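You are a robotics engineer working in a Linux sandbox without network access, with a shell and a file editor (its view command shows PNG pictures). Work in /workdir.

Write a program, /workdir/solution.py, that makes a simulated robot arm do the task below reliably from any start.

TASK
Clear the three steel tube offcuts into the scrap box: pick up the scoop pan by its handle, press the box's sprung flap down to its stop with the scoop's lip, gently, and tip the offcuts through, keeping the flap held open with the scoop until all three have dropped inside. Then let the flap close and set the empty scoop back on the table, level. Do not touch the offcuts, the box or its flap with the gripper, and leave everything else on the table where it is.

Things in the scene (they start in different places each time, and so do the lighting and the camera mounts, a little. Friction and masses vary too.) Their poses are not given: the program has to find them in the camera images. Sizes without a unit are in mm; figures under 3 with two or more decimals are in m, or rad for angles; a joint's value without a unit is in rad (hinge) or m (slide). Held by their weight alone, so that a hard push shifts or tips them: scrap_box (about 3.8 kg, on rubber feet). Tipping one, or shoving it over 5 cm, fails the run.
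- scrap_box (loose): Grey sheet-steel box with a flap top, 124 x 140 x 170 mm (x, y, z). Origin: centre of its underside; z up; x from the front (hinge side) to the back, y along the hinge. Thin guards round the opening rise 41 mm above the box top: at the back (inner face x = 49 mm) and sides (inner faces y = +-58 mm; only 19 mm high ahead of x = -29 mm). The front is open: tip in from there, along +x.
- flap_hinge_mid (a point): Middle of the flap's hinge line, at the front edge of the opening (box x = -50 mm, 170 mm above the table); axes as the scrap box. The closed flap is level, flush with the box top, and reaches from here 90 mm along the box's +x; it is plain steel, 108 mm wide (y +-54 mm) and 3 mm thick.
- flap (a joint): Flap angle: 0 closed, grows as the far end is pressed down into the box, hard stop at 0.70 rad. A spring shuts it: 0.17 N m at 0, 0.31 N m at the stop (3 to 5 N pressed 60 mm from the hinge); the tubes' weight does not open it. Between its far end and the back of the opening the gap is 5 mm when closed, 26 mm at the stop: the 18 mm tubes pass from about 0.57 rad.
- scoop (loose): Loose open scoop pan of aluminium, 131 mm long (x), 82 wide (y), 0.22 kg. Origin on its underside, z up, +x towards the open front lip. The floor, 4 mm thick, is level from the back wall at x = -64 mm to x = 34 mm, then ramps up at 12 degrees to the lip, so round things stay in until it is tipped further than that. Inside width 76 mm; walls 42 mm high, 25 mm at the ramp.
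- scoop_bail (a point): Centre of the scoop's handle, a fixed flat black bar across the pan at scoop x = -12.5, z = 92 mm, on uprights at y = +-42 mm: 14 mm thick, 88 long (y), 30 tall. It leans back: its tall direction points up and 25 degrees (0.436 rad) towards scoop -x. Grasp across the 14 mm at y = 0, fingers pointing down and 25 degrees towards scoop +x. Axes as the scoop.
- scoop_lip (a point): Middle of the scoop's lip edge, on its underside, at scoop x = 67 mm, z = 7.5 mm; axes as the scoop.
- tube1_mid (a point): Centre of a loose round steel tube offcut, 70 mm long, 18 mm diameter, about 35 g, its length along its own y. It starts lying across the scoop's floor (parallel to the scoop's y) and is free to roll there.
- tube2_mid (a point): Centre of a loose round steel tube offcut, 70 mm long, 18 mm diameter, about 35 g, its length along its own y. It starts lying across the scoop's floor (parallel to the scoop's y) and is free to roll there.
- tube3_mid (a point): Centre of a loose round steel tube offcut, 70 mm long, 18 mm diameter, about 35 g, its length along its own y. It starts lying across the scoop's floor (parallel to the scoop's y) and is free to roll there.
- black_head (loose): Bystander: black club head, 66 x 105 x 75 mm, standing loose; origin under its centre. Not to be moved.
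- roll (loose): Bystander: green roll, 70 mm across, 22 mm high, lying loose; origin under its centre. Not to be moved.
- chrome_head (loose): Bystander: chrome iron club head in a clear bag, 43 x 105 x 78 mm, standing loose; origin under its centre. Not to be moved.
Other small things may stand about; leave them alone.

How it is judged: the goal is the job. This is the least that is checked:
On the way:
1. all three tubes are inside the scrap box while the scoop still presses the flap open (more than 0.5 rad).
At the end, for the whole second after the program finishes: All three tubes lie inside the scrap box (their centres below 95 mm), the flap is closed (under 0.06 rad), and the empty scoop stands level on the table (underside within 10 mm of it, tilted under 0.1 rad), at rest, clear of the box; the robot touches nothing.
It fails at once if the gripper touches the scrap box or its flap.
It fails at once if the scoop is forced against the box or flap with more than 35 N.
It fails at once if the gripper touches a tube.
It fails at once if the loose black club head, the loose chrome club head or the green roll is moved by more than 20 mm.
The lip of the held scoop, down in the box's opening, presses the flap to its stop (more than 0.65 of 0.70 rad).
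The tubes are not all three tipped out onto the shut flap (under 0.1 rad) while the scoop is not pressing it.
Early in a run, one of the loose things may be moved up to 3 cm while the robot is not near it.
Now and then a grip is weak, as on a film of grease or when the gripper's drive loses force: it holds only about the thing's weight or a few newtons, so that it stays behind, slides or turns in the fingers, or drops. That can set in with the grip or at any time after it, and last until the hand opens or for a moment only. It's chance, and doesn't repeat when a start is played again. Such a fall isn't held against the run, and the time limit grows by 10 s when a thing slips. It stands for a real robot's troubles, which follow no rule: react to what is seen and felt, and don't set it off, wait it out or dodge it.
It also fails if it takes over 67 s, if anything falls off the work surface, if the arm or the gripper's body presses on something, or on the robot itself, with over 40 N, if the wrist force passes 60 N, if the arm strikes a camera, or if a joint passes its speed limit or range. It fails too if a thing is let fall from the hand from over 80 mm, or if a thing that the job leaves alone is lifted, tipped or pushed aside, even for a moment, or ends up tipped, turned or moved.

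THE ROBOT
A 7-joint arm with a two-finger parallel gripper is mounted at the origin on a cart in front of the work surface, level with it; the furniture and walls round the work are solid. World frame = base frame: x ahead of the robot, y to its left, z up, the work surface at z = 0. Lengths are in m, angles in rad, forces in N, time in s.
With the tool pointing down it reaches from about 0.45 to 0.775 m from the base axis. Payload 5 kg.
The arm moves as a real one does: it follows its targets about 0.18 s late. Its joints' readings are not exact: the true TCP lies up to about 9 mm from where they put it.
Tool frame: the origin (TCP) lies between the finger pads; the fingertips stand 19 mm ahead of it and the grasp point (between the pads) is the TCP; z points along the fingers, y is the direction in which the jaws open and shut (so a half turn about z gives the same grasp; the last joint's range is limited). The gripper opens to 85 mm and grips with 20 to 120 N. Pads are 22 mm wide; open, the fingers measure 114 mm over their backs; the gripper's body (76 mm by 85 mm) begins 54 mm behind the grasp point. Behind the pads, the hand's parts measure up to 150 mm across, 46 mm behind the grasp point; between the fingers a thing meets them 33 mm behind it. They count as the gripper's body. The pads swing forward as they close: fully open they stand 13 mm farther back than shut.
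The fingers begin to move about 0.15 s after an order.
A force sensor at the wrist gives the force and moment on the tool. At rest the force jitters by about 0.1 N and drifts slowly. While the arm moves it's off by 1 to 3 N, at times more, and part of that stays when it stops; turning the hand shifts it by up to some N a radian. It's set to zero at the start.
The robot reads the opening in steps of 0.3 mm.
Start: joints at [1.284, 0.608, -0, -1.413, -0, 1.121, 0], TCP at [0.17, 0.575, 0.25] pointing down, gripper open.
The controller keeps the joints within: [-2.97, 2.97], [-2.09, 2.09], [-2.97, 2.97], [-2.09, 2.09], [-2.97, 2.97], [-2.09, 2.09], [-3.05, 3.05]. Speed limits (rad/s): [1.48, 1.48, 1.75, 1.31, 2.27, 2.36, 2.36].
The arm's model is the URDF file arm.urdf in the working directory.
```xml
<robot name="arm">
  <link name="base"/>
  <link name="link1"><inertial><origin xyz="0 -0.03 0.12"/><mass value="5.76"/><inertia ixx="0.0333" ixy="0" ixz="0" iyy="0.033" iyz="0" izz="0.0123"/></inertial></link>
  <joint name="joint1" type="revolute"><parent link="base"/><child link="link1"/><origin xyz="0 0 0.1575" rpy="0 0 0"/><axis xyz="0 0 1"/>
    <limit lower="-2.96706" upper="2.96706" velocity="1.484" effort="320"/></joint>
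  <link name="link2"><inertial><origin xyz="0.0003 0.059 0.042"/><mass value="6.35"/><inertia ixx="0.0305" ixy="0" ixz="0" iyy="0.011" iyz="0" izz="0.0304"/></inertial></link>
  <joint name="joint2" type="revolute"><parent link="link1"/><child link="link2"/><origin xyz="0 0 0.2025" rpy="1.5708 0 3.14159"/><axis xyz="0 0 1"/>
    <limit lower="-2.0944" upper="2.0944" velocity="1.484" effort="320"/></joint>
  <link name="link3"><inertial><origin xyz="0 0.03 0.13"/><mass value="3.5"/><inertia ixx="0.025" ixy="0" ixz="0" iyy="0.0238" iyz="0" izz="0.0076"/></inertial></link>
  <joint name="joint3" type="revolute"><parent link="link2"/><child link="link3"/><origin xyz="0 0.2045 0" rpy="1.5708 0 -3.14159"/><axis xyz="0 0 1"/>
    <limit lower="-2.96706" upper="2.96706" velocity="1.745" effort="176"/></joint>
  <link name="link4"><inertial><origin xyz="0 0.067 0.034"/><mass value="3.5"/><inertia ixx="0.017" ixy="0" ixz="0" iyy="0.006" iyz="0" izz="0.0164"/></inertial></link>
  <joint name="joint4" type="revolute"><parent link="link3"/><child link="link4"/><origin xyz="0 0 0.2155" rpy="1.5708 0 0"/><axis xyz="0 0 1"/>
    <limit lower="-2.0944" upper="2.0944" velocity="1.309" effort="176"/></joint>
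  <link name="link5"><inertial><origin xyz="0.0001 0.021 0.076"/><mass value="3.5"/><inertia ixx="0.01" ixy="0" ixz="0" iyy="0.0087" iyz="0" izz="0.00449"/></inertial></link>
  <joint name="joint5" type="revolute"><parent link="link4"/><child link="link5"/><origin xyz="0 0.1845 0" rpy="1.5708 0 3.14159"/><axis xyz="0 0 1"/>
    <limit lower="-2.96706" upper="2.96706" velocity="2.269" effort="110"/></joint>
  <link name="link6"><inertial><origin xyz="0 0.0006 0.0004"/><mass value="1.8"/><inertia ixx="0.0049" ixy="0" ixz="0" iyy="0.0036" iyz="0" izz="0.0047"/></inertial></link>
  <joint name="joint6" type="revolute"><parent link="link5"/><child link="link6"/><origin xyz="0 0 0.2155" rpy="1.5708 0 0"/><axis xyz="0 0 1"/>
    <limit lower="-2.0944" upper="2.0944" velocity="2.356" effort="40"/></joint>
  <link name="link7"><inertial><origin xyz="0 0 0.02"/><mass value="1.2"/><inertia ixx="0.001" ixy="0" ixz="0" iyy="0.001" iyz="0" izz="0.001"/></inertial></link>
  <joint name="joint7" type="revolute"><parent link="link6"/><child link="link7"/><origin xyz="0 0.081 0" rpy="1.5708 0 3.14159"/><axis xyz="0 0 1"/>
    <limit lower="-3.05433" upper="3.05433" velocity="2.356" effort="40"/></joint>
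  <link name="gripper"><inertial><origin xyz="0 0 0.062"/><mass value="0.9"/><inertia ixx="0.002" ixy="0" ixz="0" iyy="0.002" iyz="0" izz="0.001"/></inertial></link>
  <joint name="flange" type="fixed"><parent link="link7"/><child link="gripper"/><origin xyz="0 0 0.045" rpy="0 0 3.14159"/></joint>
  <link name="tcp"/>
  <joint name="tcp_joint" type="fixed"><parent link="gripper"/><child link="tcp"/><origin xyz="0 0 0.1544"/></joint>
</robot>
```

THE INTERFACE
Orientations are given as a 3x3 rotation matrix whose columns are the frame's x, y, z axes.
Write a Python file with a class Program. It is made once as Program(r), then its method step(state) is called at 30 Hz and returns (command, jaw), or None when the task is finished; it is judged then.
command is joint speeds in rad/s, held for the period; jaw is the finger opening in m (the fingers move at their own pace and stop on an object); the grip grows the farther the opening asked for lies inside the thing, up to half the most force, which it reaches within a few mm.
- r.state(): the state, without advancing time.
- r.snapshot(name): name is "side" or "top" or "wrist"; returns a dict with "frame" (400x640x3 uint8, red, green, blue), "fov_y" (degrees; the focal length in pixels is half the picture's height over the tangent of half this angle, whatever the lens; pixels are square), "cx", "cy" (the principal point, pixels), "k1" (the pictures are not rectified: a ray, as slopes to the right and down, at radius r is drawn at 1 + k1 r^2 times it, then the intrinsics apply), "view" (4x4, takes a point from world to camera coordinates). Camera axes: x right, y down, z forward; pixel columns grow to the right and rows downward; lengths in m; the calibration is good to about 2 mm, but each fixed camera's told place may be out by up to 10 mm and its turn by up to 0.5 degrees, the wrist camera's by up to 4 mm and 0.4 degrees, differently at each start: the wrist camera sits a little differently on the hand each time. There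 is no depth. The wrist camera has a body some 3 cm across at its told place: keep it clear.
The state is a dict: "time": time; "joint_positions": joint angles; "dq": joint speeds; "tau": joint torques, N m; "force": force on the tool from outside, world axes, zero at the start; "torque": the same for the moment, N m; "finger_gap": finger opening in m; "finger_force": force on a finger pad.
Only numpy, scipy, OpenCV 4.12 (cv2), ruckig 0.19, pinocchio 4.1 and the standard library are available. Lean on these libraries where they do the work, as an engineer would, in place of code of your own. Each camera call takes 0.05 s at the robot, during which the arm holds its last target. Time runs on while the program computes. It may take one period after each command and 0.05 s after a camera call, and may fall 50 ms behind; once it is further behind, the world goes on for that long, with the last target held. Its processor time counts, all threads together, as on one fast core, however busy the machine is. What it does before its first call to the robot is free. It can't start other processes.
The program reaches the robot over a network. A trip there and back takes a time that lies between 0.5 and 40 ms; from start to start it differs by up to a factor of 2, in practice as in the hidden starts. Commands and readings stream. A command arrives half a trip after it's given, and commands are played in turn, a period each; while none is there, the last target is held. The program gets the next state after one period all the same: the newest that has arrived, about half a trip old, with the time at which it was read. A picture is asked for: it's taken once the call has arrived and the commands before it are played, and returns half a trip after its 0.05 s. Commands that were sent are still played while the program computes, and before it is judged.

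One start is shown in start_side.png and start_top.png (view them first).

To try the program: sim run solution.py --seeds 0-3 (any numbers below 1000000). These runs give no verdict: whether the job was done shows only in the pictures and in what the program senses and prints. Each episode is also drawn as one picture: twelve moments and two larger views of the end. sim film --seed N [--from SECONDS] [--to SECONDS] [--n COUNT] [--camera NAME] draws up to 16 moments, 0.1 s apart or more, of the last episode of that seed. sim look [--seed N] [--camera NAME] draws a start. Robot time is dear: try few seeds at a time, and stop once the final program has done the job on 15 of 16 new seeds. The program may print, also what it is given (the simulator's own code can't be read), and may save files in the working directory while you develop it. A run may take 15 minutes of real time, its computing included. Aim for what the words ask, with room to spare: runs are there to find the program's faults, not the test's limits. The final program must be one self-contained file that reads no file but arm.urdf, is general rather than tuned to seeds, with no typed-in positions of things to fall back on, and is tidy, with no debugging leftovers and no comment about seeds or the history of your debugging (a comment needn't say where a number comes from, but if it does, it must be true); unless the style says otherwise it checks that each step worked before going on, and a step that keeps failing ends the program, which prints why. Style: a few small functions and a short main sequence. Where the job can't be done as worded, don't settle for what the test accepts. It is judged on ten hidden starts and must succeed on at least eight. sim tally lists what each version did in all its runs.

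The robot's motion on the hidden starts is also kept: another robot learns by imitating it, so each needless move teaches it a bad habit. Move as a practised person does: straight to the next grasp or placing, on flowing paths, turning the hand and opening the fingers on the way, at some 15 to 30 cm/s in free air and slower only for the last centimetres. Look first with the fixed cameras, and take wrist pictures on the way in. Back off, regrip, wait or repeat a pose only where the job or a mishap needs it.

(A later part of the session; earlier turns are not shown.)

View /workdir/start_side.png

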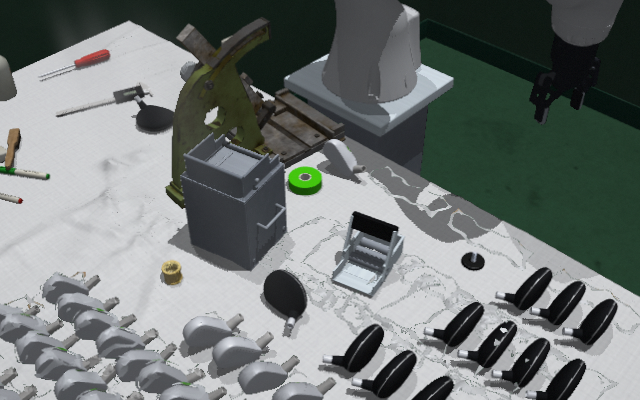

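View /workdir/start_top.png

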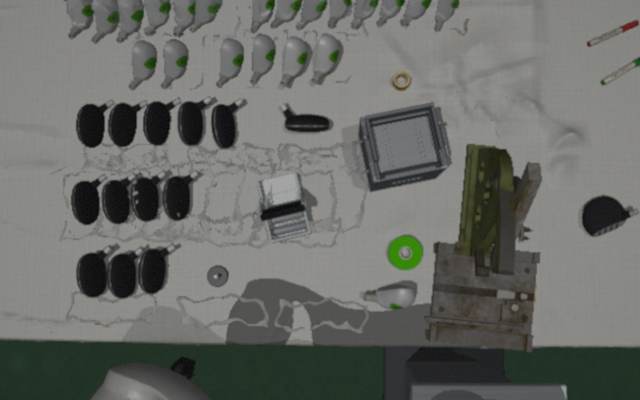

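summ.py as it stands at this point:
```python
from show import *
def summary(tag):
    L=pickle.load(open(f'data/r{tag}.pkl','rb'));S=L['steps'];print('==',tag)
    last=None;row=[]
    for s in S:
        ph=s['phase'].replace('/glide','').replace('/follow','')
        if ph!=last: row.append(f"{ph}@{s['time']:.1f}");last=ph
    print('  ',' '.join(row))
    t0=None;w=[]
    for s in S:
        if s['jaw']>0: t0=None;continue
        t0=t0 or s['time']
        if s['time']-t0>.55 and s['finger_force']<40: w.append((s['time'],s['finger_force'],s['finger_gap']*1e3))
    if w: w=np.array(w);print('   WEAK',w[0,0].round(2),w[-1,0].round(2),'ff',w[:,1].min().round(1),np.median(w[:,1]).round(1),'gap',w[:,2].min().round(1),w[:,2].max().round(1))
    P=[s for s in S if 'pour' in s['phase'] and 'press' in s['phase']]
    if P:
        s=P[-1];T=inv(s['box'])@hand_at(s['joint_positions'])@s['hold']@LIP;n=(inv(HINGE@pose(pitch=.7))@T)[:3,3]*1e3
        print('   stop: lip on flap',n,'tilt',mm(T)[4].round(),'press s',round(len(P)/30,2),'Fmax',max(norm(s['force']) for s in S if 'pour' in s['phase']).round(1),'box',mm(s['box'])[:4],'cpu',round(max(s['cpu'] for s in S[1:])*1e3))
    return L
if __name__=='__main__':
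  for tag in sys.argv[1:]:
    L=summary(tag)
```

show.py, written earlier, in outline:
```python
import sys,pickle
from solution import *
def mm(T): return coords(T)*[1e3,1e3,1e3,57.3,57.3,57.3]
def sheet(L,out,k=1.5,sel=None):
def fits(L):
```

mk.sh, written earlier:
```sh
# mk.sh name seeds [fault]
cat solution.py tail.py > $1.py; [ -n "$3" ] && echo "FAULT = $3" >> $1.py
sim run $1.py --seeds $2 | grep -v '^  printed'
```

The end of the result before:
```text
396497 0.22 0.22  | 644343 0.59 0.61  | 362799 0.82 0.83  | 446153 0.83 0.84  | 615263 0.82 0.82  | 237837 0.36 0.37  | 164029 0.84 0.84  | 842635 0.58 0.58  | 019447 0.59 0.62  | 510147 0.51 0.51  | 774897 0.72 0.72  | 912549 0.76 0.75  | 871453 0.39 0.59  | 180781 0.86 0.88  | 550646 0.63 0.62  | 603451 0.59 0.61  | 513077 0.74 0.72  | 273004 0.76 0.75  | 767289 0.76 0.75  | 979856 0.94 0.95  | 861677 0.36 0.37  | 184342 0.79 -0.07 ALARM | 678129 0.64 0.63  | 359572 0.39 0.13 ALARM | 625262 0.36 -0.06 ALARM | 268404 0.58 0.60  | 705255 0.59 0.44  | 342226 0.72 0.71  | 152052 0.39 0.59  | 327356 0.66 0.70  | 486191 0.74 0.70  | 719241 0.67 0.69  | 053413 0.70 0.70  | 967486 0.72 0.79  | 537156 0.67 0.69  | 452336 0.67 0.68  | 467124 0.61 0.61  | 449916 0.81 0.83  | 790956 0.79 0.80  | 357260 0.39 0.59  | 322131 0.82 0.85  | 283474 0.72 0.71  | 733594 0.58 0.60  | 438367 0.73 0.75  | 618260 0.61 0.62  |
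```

```bash
cd /workdir && sim run solution.py --seeds 4000-4015 | tee out.txt | grep -v drawn; python - <<'E'
import cv2,re,numpy as np
F=re.findall(r'picture: (\S+)',open('/workdir/out.txt').read());I=[]
for f in F:
    im=cv2.imread(f)[675:];im=np.hstack([im[90:370,130:430],im[60:340,780:1080]]);cv2.putText(im,f[-8:-4],(5,25),0,.8,(0,0,255),2);I.append(im)
I+=[0*I[0]]*(-len(I)%3)
cv2.imwrite('/workdir/pics/a.png',np.vstack([np.hstack(I[i:i+3]) for i in range(0,len(I),3)]))
E
```

View /workdir/pics/a.png

```text
seed 4000: ran (16.92 s, 0.23 s of it while the program computed)
  peaks (forces smoothed over 0.04 s; joint_speed as a share of its limit): {'wrist_N': 9.9, 'joint_speed': 0.76}
seed 4001: ran (16.82 s, 0.25 s of it while the program computed)
  peaks (forces smoothed over 0.04 s; joint_speed as a share of its limit): {'wrist_N': 13.0, 'joint_speed': 0.56}
seed 4002: ran (18.54 s, 0.23 s of it while the program computed)
  peaks (forces smoothed over 0.04 s; joint_speed as a share of its limit): {'wrist_N': 9.81, 'joint_speed': 0.76}
seed 4003: ran (17.68 s, 0.24 s of it while the program computed)
  peaks (forces smoothed over 0.04 s; joint_speed as a share of its limit): {'wrist_N': 9.54, 'joint_speed': 0.7}
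seed 4004: ran (17.15 s, 0.23 s of it while the program computed)
  peaks (forces smoothed over 0.04 s; joint_speed as a share of its limit): {'wrist_N': 10.57, 'joint_speed': 0.71}
seed 4005: ran (17.47 s, 0.22 s of it while the program computed)
  peaks (forces smoothed over 0.04 s; joint_speed as a share of its limit): {'wrist_N': 11.26, 'joint_speed': 0.78}
seed 4006: ran (17.06 s, 0.28 s of it while the program computed)
  peaks (forces smoothed over 0.04 s; joint_speed as a share of its limit): {'wrist_N': 9.71, 'joint_speed': 0.66}
seed 4007: ran (16.97 s, 0.23 s of it while the program computed)
  peaks (forces smoothed over 0.04 s; joint_speed as a share of its limit): {'wrist_N': 10.49, 'joint_speed': 0.63}
seed 4008: ran (16.74 s, 0.28 s of it while the program computed)
  peaks (forces smoothed over 0.04 s; joint_speed as a share of its limit): {'wrist_N': 28.31, 'joint_speed': 0.76}
seed 4009: ran (17.8 s, 0.25 s of it while the program computed)
  peaks (forces smoothed over 0.04 s; joint_speed as a share of its limit): {'wrist_N': 10.18, 'joint_speed': 0.68}
seed 4010: ran (17.14 s, 0.23 s of it while the program computed)
  peaks (forces smoothed over 0.04 s; joint_speed as a share of its limit): {'wrist_N': 10.01, 'joint_speed': 0.71}
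seed 4011: ran (16.94 s, 0.23 s of it while the program computed)
  peaks (forces smoothed over 0.04 s; joint_speed as a share of its limit): {'wrist_N': 9.29, 'joint_speed': 0.69}
seed 4012: ran (17.07 s, 0.25 s of it while the program computed)
  peaks (forces smoothed over 0.04 s; joint_speed as a share of its limit): {'wrist_N': 9.04, 'joint_speed': 0.72}
seed 4013: ran (17.96 s, 0.82 s of it while the program computed)
  peaks (forces smoothed over 0.04 s; joint_speed as a share of its limit): {'wrist_N': 10.57, 'joint_speed': 0.67}
seed 4014: ran (17.18 s, 0.24 s of it while the program computed)
  peaks (forces smoothed over 0.04 s; joint_speed as a share of its limit): {'wrist_N': 10.15, 'joint_speed': 0.71}
seed 4015: ran (17.15 s, 0.27 s of it while the program computed)
  peaks (forces smoothed over 0.04 s; joint_speed as a share of its limit): {'wrist_N': 10.2, 'joint_speed': 0.78}
16 run
```

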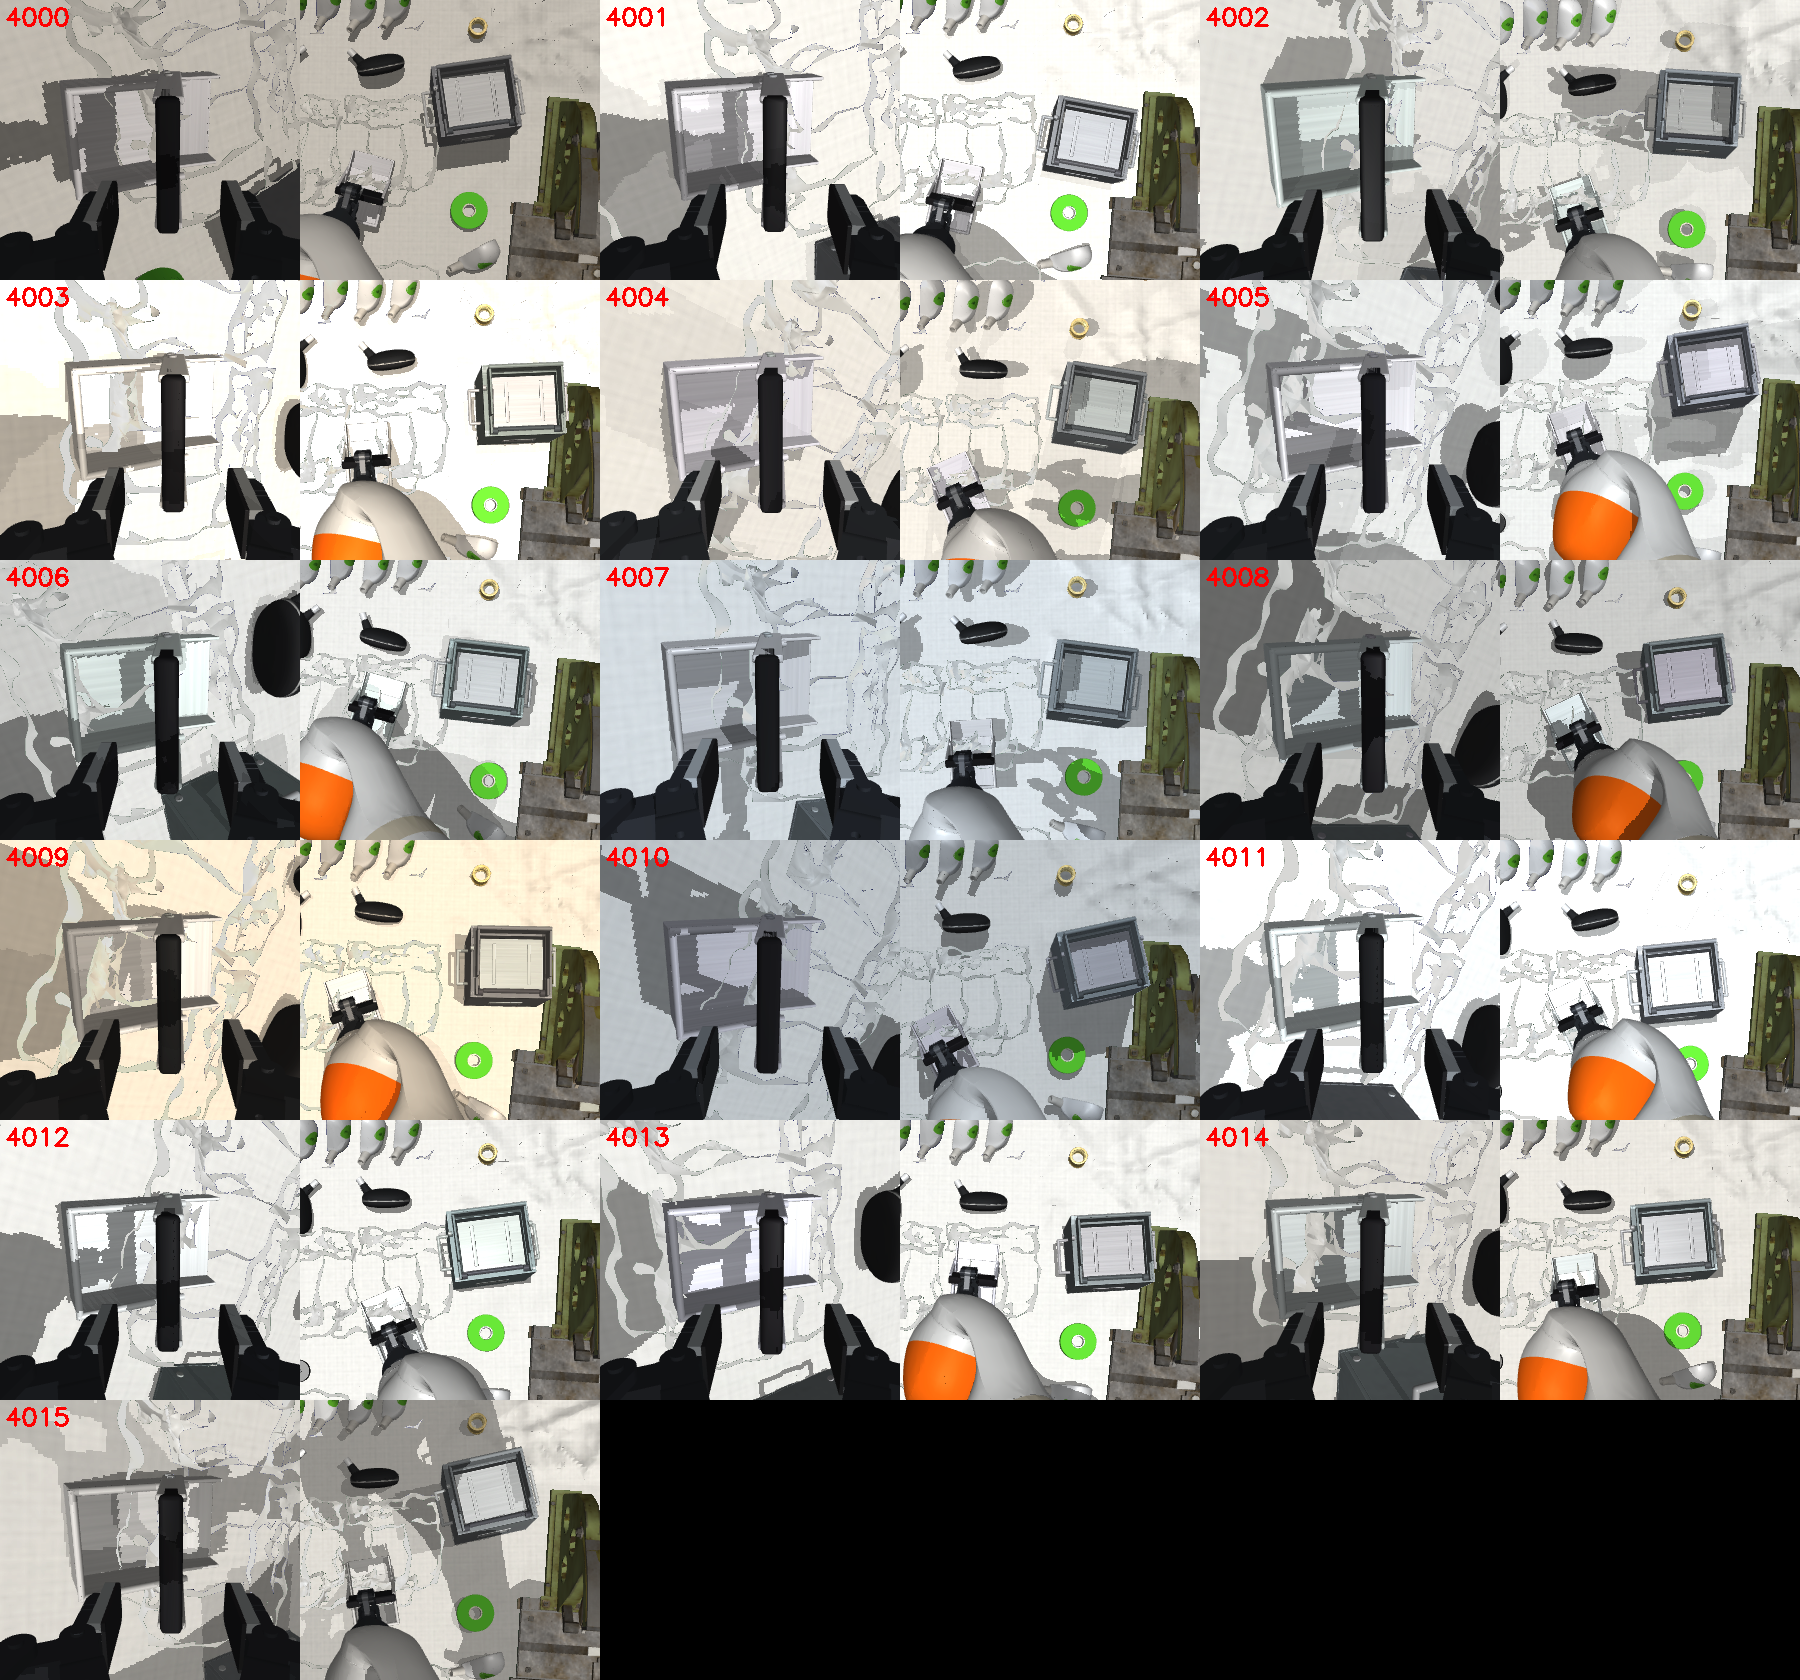

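```bash
cd /workdir && sim film --seed 4008 --from 12.5 --to 15.5 --n 16 --camera side; sh mk.sh d0 4008 | tee o1; T=$(grep -o 'log [0-9]*' o1 | cut -c5-); python summ.py $T; python show.py $T 13 15.4 2; python - <<E
from show import *
L=pickle.load(open('data/r$T.pkl','rb'))
for s in sorted(L['steps'],key=lambda s:-norm(s['force']))[:6]: print(round(s['time'],2),s['phase'],s['force'])
E
sim tally | tail -5
```

```text
picture: /workdir/pics/part_6_4008.png
seed 4008: ran (16.74 s, 0.28 s of it while the program computed)
  peaks (forces smoothed over 0.04 s; joint_speed as a share of its limit): {'wrist_N': 28.31, 'joint_speed': 0.76}
    log 24762122
seed 4008 drawn, picture: /workdir/pics/film_103_4008.png
1 run
== 24762122
   pick_up/go@0.1 pick_up/wait/go@3.2 carry/go@3.8 pour/go@7.3 pour/press/go@9.6 pour/press/stop_dead/go@10.7 pour/wait/go@10.7 put_down/go@11.0 put_down/press/go@14.3 put_down/press/stop_dead/go@14.4 put_down/let_go/wait/go@14.4 withdraw/go@14.7 @15.3
   stop: lip on flap [59.2  0.1 -6.1] tilt 55.0 press s 1.17 Fmax 10.4 box [611.1 180.9   0.8   4.1] cpu 77
3 1.6 wrist scoop [529.8 380.5  -8.2  23.6  -0.2  -0.0] 0.64 [ 175.4  -76.5 -132.1   11.3   -7.2   -1.6]
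4 2.1 wrist scoop [528.7 382.4  -6.4  23.3  -0.4  -0.1] 0.69 [  74.1  -22.4 -104.7    2.4   -2.2   -0.2]
5 2.6 wrist scoop [527.3 382.7  -4.6  23.3  -0.5  -0.1] 0.61 [ 25.9  -1.1 -51.7   0.2  -0.7  -0.1]
6 3.8 wrist scoop [526.4 382.8  -0.6  22.9  -0.3  -0.6] 0.5 [-1.0  0.5  4.0 -0.3 -0.3 -0.6]
7 4.4 wrist scoop [525.6 382.3  33.0  23.0  -1.0  -0.6] 0.56 [-1.4  0.5  4.1 -0.2 -0.1 -0.7]
8 5.2 side box [597.5 180.1  -0.0   5.6  -0.0  -0.0] 0.68 
9 6.2 wrist scoop [554.8 187.4 258.8   6.3  -5.6   0.1] 0.58 [-1.4  0.4  3.9 -0.5 -0.0 -0.7]
9 6.2 wrist box [610.1 181.1   0.7   2.9  -0.3  -0.1] 0.57 
10 6.7 wrist scoop [562.4 178.5 227.6   4.4  -5.9   0.0] 0.61 [-1.2  0.5  4.4 -0.4 -0.2 -0.7]
10 6.7 wrist box [611.1 180.9   0.8   4.1  -0.3   0.3] 0.67 
11 11.0 wrist scoop [561.4 176.3 185.2   2.8  55.2  -2.8] 0.55 [-5.0 -0.5 10.8 -1.2  0.1 -2.4]
12 13.6 wrist scoop [526.7 376.1 131.5  22.7   0.4   0.0] 0.58 [-5.5 -0.2 11.0 -0.8  0.4 -2.3]
13 15.3 wrist scoop [529.4 383.0   1.3  23.0  -0.2  -0.2] 0.57 [ 20.7  -1.7 -43.9  -0.7   0.2  -2.6]
14 15.3 top box [598.9 183.3   0.8   5.0  -0.0   0.0] 0.79 
14 15.3 top box [598.9 183.6   0.8   5.0  -0.0  -0.0] 0.77 
13.04 t_down/glide/follow/go [ -1.3 161.4 250.0  13.2   2.7  -0.1] F [-0.3  1.7 -3.3] M [-22.4  53.3   1.8] gap 13.1 ff 68 cpu 0
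13.11 t_down/glide/follow/go [ -2.0 172.8 239.9  14.1   2.0  -0.1] F [-0.0 -0.3 -2.0] M [-23.6  55.2   0.3] gap 13.1 ff 68 cpu 0
13.18 t_down/glide/follow/go [ -2.7 183.1 228.5  15.0   1.5  -0.0] F [-0.7 -0.3 -2.2] M [-25.3  55.8   1.9] gap 13.1 ff 68 cpu 0
13.24 t_down/glide/follow/go [ -3.5 192.5 215.9  15.8   1.0  -0.0] F [ 0.1  1.6 -1.4] M [-25.3  55.8   2.6] gap 13.1 ff 68 cpu 0
13.31 t_down/glide/follow/go [ -4.1 200.6 202.2  16.5   0.7  -0.0] F [-0.9  1.7 -2.1] M [-26.1  57.6   1.1] gap 13.1 ff 68 cpu 0
13.38 t_down/glide/follow/go [ -4.7 207.4 187.5  17.0   0.5  -0.0] F [-0.7  1.6 -2.6] M [-28.9  58.2   0.8] gap 13.1 ff 68 cpu 0
13.44 t_down/glide/follow/go [ -5.2 213.0 172.1  17.5   0.3  -0.0] F [-0.1  0.0 -3.3] M [-29.4  58.4   0.6] gap 13.1 ff 68 cpu 0
13.51 t_down/glide/follow/go [ -5.6 217.6 156.2  17.9   0.2  -0.0] F [ 0.9  0.7 -1.6] M [-29.4  60.3   0.7] gap 13.1 ff 68 cpu 0
13.57 t_down/glide/follow/go [ -6.7 221.7 139.7  18.6   0.4   0.0] F [ 0.7 -0.2 -2.3] M [-30.8  57.5   0.7] gap 13.1 ff 68 cpu 31
13.70 t_down/glide/follow/go [ -7.5 225.7 112.2  18.9   0.4   0.0] F [ 0.2 -0.0 -3.8] M [-32.6  62.4   0.2] gap 13.1 ff 68 cpu 0
13.77 t_down/glide/follow/go [ -7.5 227.0 101.0  19.0   0.3   0.0] F [-0.8  0.7 -0.9] M [-30.3  55.4   1.3] gap 13.1 ff 68 cpu 0
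13.83 t_down/glide/follow/go [ -7.4 227.9  88.4  19.1   0.3   0.0] F [-1.0  1.0 -2.2] M [-32.9  57.4  -1.7] gap 13.1 ff 68 cpu 0
13.90 t_down/glide/follow/go [ -7.4 228.5  75.0  19.1   0.2   0.0] F [-0.1  0.7 -2.6] M [-34.7  57.8   1.1] gap 13.1 ff 68 cpu 1
13.97 t_down/glide/follow/go [ -7.4 228.8  61.7  19.0   0.2   0.0] F [ 0.2  0.8 -3.5] M [-33.5  60.5   1.1] gap 13.1 ff 68 cpu 1
14.03 t_down/glide/follow/go [ -7.4 229.0  49.3  19.0   0.2   0.0] F [ 1.3  1.8 -3.3] M [-35.1  59.2  -0.4] gap 13.1 ff 68 cpu 0
14.10 t_down/glide/follow/go [ -7.4 229.0  38.2  19.0   0.1   0.0] F [ 1.1  1.1 -4.2] M [-37.0  59.9   1.3] gap 13.1 ff 68 cpu 0
14.17 t_down/glide/follow/go [ -7.5 229.0  28.7  18.9   0.1   0.0] F [ 0.5 -0.2 -4.4] M [-36.1  60.8   1.6] gap 13.1 ff 68 cpu 0
14.23 t_down/glide/follow/go [ -7.5 229.0  21.3  18.9   0.1  -0.0] F [ 0.8  0.1 -3.0] M [-36.8  61.4   0.3] gap 13.1 ff 68 cpu 1
14.30 put_down/press/go      [ -7.5 228.9  16.1  18.9   0.1  -0.0] F [ 0.4 -0.0 -3.8] M [-35.8  62.0  -0.4] gap 13.1 ff 68 cpu 1
14.37 own/press/stop_dead/go [ -7.4 229.0  13.1  18.9   0.0   0.0] F [-3.6  1.1 17.8] M [ 30.7 -63.8  20.0] gap 13.1 ff 71 cpu 0
14.43 ut_down/let_go/wait/go [ -1.2 233.0   2.6  19.7  -0.6   2.4] F [-5.3 -0.1 31.8] M [   7.1 -136.6    7.8] gap 13.1 ff 73 cpu 0
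14.50 ut_down/let_go/wait/go [ -1.2 232.8   2.8  19.7  -0.6   2.4] F [ 2.2 -1.1 14.8] M [ -54.5 -142.8  -19.3] gap 13.1 ff 70 cpu 0
14.57 ut_down/let_go/wait/go [ -1.5 232.4   2.9  19.6  -0.5   2.4] F [ 0.7 -0.2 -0.2] M [-24.5  41.4   1.4] gap 14.6 ff 0 cpu 0
14.63 ut_down/let_go/wait/go [ -2.1 232.2   2.6  19.6  -0.4   2.3] F [ 0.1 -0.3 -0.3] M [-24.2  41.8  -1.2] gap 24.1 ff 0 cpu 0
14.70 ut_down/let_go/wait/go [ -2.2 232.1   2.7  19.6  -0.4   2.3] F [ 0.2 -0.0 -0.3] M [-23.4  42.2   1.2] gap 34.2 ff 0 cpu 0
14.77 thdraw/glide/follow/go [ -2.3 232.2   2.8  19.7  -0.4   2.3] F [ 0.2 -0.2 -0.3] M [-23.1  40.0  -1.1] gap 43.9 ff 0 cpu 0
14.83 thdraw/glide/follow/go [ -2.4 232.1   2.9  19.6  -0.4   2.3] F [ 0.2 -0.1 -0.7] M [-23.8  41.2   0.7] gap 50.0 ff 0 cpu 0
14.90 thdraw/glide/follow/go [ -3.0 231.8   4.1  19.6  -0.4   2.3] F [ 0.7  0.6 -1.6] M [-22.2  41.0  -0.2] gap 50.0 ff 0 cpu 1
14.97 thdraw/glide/follow/go [ -4.4 231.2   7.4  19.7  -0.4   2.3] F [ 0.8  0.8 -0.7] M [-23.7  41.7   0.3] gap 50.0 ff 0 cpu 0
15.03 thdraw/glide/follow/go [ -6.9 230.1  13.1  19.7  -0.4   2.3] F [-0.2  1.8 -1.7] M [-23.3  43.8   1.2] gap 50.0 ff 0 cpu 0
15.10 thdraw/glide/follow/go [-10.2 228.6  20.9  19.7  -0.4   2.3] F [-0.8  0.6 -0.2] M [-24.1  39.3  -0.3] gap 50.0 ff 0 cpu 1
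15.17 thdraw/glide/follow/go [-13.9 226.8  30.0  19.6  -0.4   2.3] F [ 0.0  0.8 -0.0] M [-22.9  41.4  -0.9] gap 50.0 ff 0 cpu 1
15.23 thdraw/glide/follow/go [-17.9 225.0  39.5  19.6  -0.4   2.3] F [ 0.2  0.6 -1.1] M [-23.6  41.6  -0.2] gap 50.0 ff 0 cpu 0
15.30 thdraw/glide/follow/go [-21.7 223.3  48.5  19.6  -0.4   2.3] F [ 0.5 -0.0 -0.3] M [-23.4  41.4   0.1] gap 50.0 ff 0 cpu 0
14.43 put_down/let_go/wait/go [-5.3 -0.1 31.8]
14.4 put_down/let_go/wait/go [-5.2 -0.1 30.4]
14.47 put_down/let_go/wait/go [-2.5 -1.2 24.1]
14.37 put_down/press/stop_dead/go [-3.6  1.1 17.8]
14.5 put_down/let_go/wait/go [ 2.2 -1.1 14.8]
14.53 put_down/let_go/wait/go [ 2.8 -1.0 10.2]
version 23, solution.py: 16 runs, on seeds 2000-2015; peak wrist force 36 N, highest fall 120 mm, largest shift of a thing to be left alone 0 mm
version 24, d0.py: 4 runs, on seeds 10,2001,2006,3000; peak wrist force 12 N, highest fall 117 mm, largest shift of a thing to be left alone 0 mm
version 25, solution.py: 8 runs, on seeds 3000-3007; peak wrist force 11 N, highest fall 118 mm, largest shift of a thing to be left alone 0 mm
version 26, solution.py as it stands: 16 runs, on seeds 4000-4015; peak wrist force 28 N, highest fall 122 mm, largest shift of a thing to be left alone 0 mm
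version 27, d0.py: 1 runs, on seeds 4008; peak wrist force 28 N, highest fall 114 mm, largest shift of a thing to be left alone 0 mm
```

```bash
cd /workdir && cat > t8.py <<'E'
from show import *
import glob
L=pickle.load(open('data/r24762122.pkl','rb'));I=[]
print([(round(s['time'],1),round(s['finger_gap']*1e3,1),round(s['finger_force'])) for s in L['steps'][110:430:20]])
for f in L['fits']:
    if f['shot'] in(10,11,12) and f['shape']=='scoop':
        sh=L['shots'][f['shot']];pic=Picture(dict(sh,view=f['view']),f['screens'][:5]);hand=inv(sh['view'])@L['c2h']
        A,a=fit(SCOOP,hand@L['steps'][200]['hold'],pic,LOOSE)
        print(f['shot'],'old hold refit',mm(inv(RIGHT_HOLD)@inv(hand)@A),round(a,3),'chosen',mm(inv(RIGHT_HOLD)@inv(hand)@f['T']),round(f['score'],3))
        im=cv2.resize((255*(sh['frame'][...,::-1]/255.)**.7).astype('u1'),None,fx=2.5,fy=2.5,interpolation=cv2.INTER_CUBIC)
        for T,c in((hand@L['steps'][200]['hold'],(0,255,0)),(f['T'],(0,0,255))):
            for p in pic.project(apply(T,pic.visible(SCOOP,T)[0])): cv2.circle(im,tuple(np.round((p+.5)*2.5-.5).astype(int).tolist()),1,c,-1)
        I.append(im[330:850,400:1050])
cv2.imwrite('pics/a.png',np.hstack(I))
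E
python t8.py
```

View /workdir/pics/a.png

```text
[(4.3, 13.4, 58), (5.0, 13.4, 58), (5.8, 13.4, 58), (6.5, 13.4, 58), (7.2, 13.4, 58), (7.9, 13.4, 58), (8.5, 13.4, 62), (9.2, 13.1, 68), (9.9, 13.1, 69), (10.5, 13.1, 69), (11.2, 13.1, 69), (11.9, 13.1, 68), (12.6, 13.1, 68), (13.2, 13.1, 68), (14.0, 13.1, 68), (14.6, 24.1, 0)]
10 old hold refit [-1.6  0.5  4.3 -0.4 -0.2 -0.6] 0.615 chosen [-1.6  0.5  4.3 -0.4 -0.2 -0.7] 0.614
11 old hold refit [-1.0 -1.6  4.3 -0.9 -0.5 -1.8] 0.53 chosen [-5.3 -0.5 10.7 -1.2  0.1 -2.4] 0.552
12 old hold refit [-1.5 -1.3  4.3 -0.7 -0.2 -1.7] 0.621 chosen [-5.9 -0.2 10.8 -0.8  0.4 -2.3] 0.579
```

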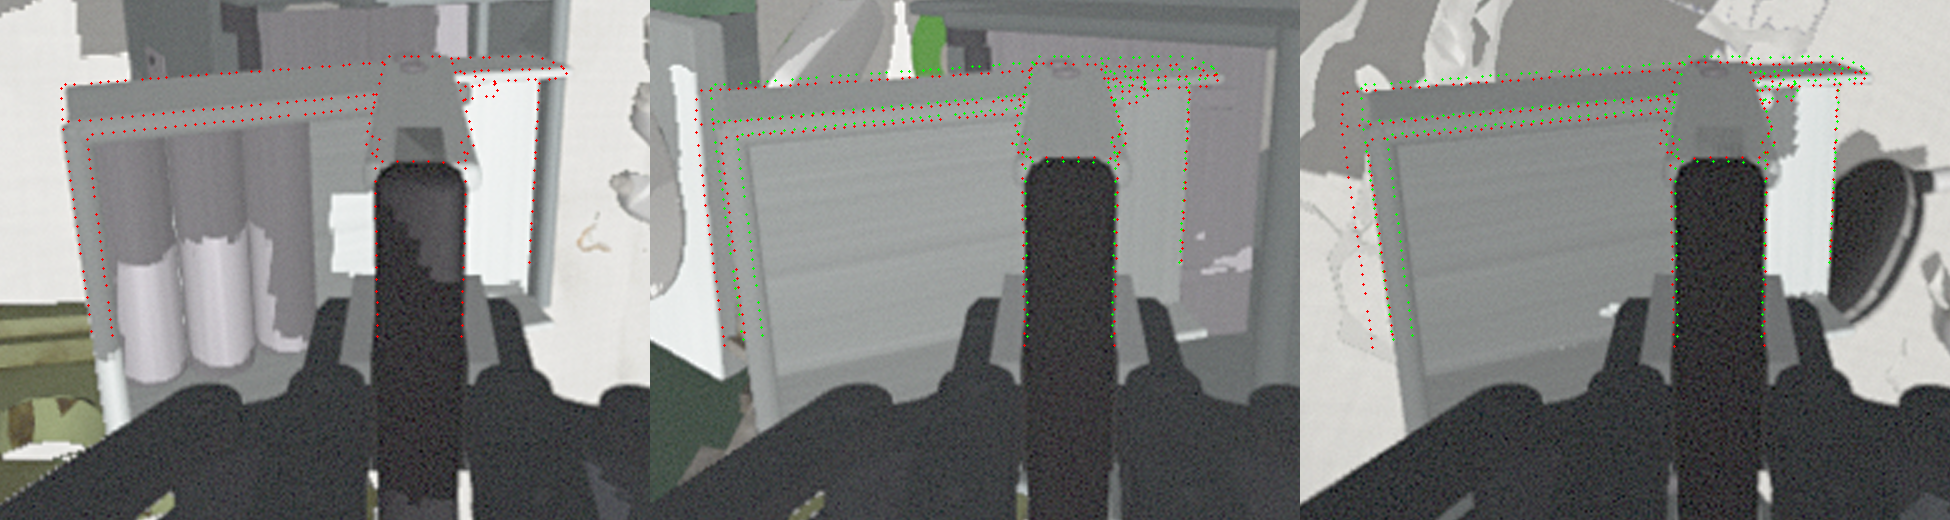

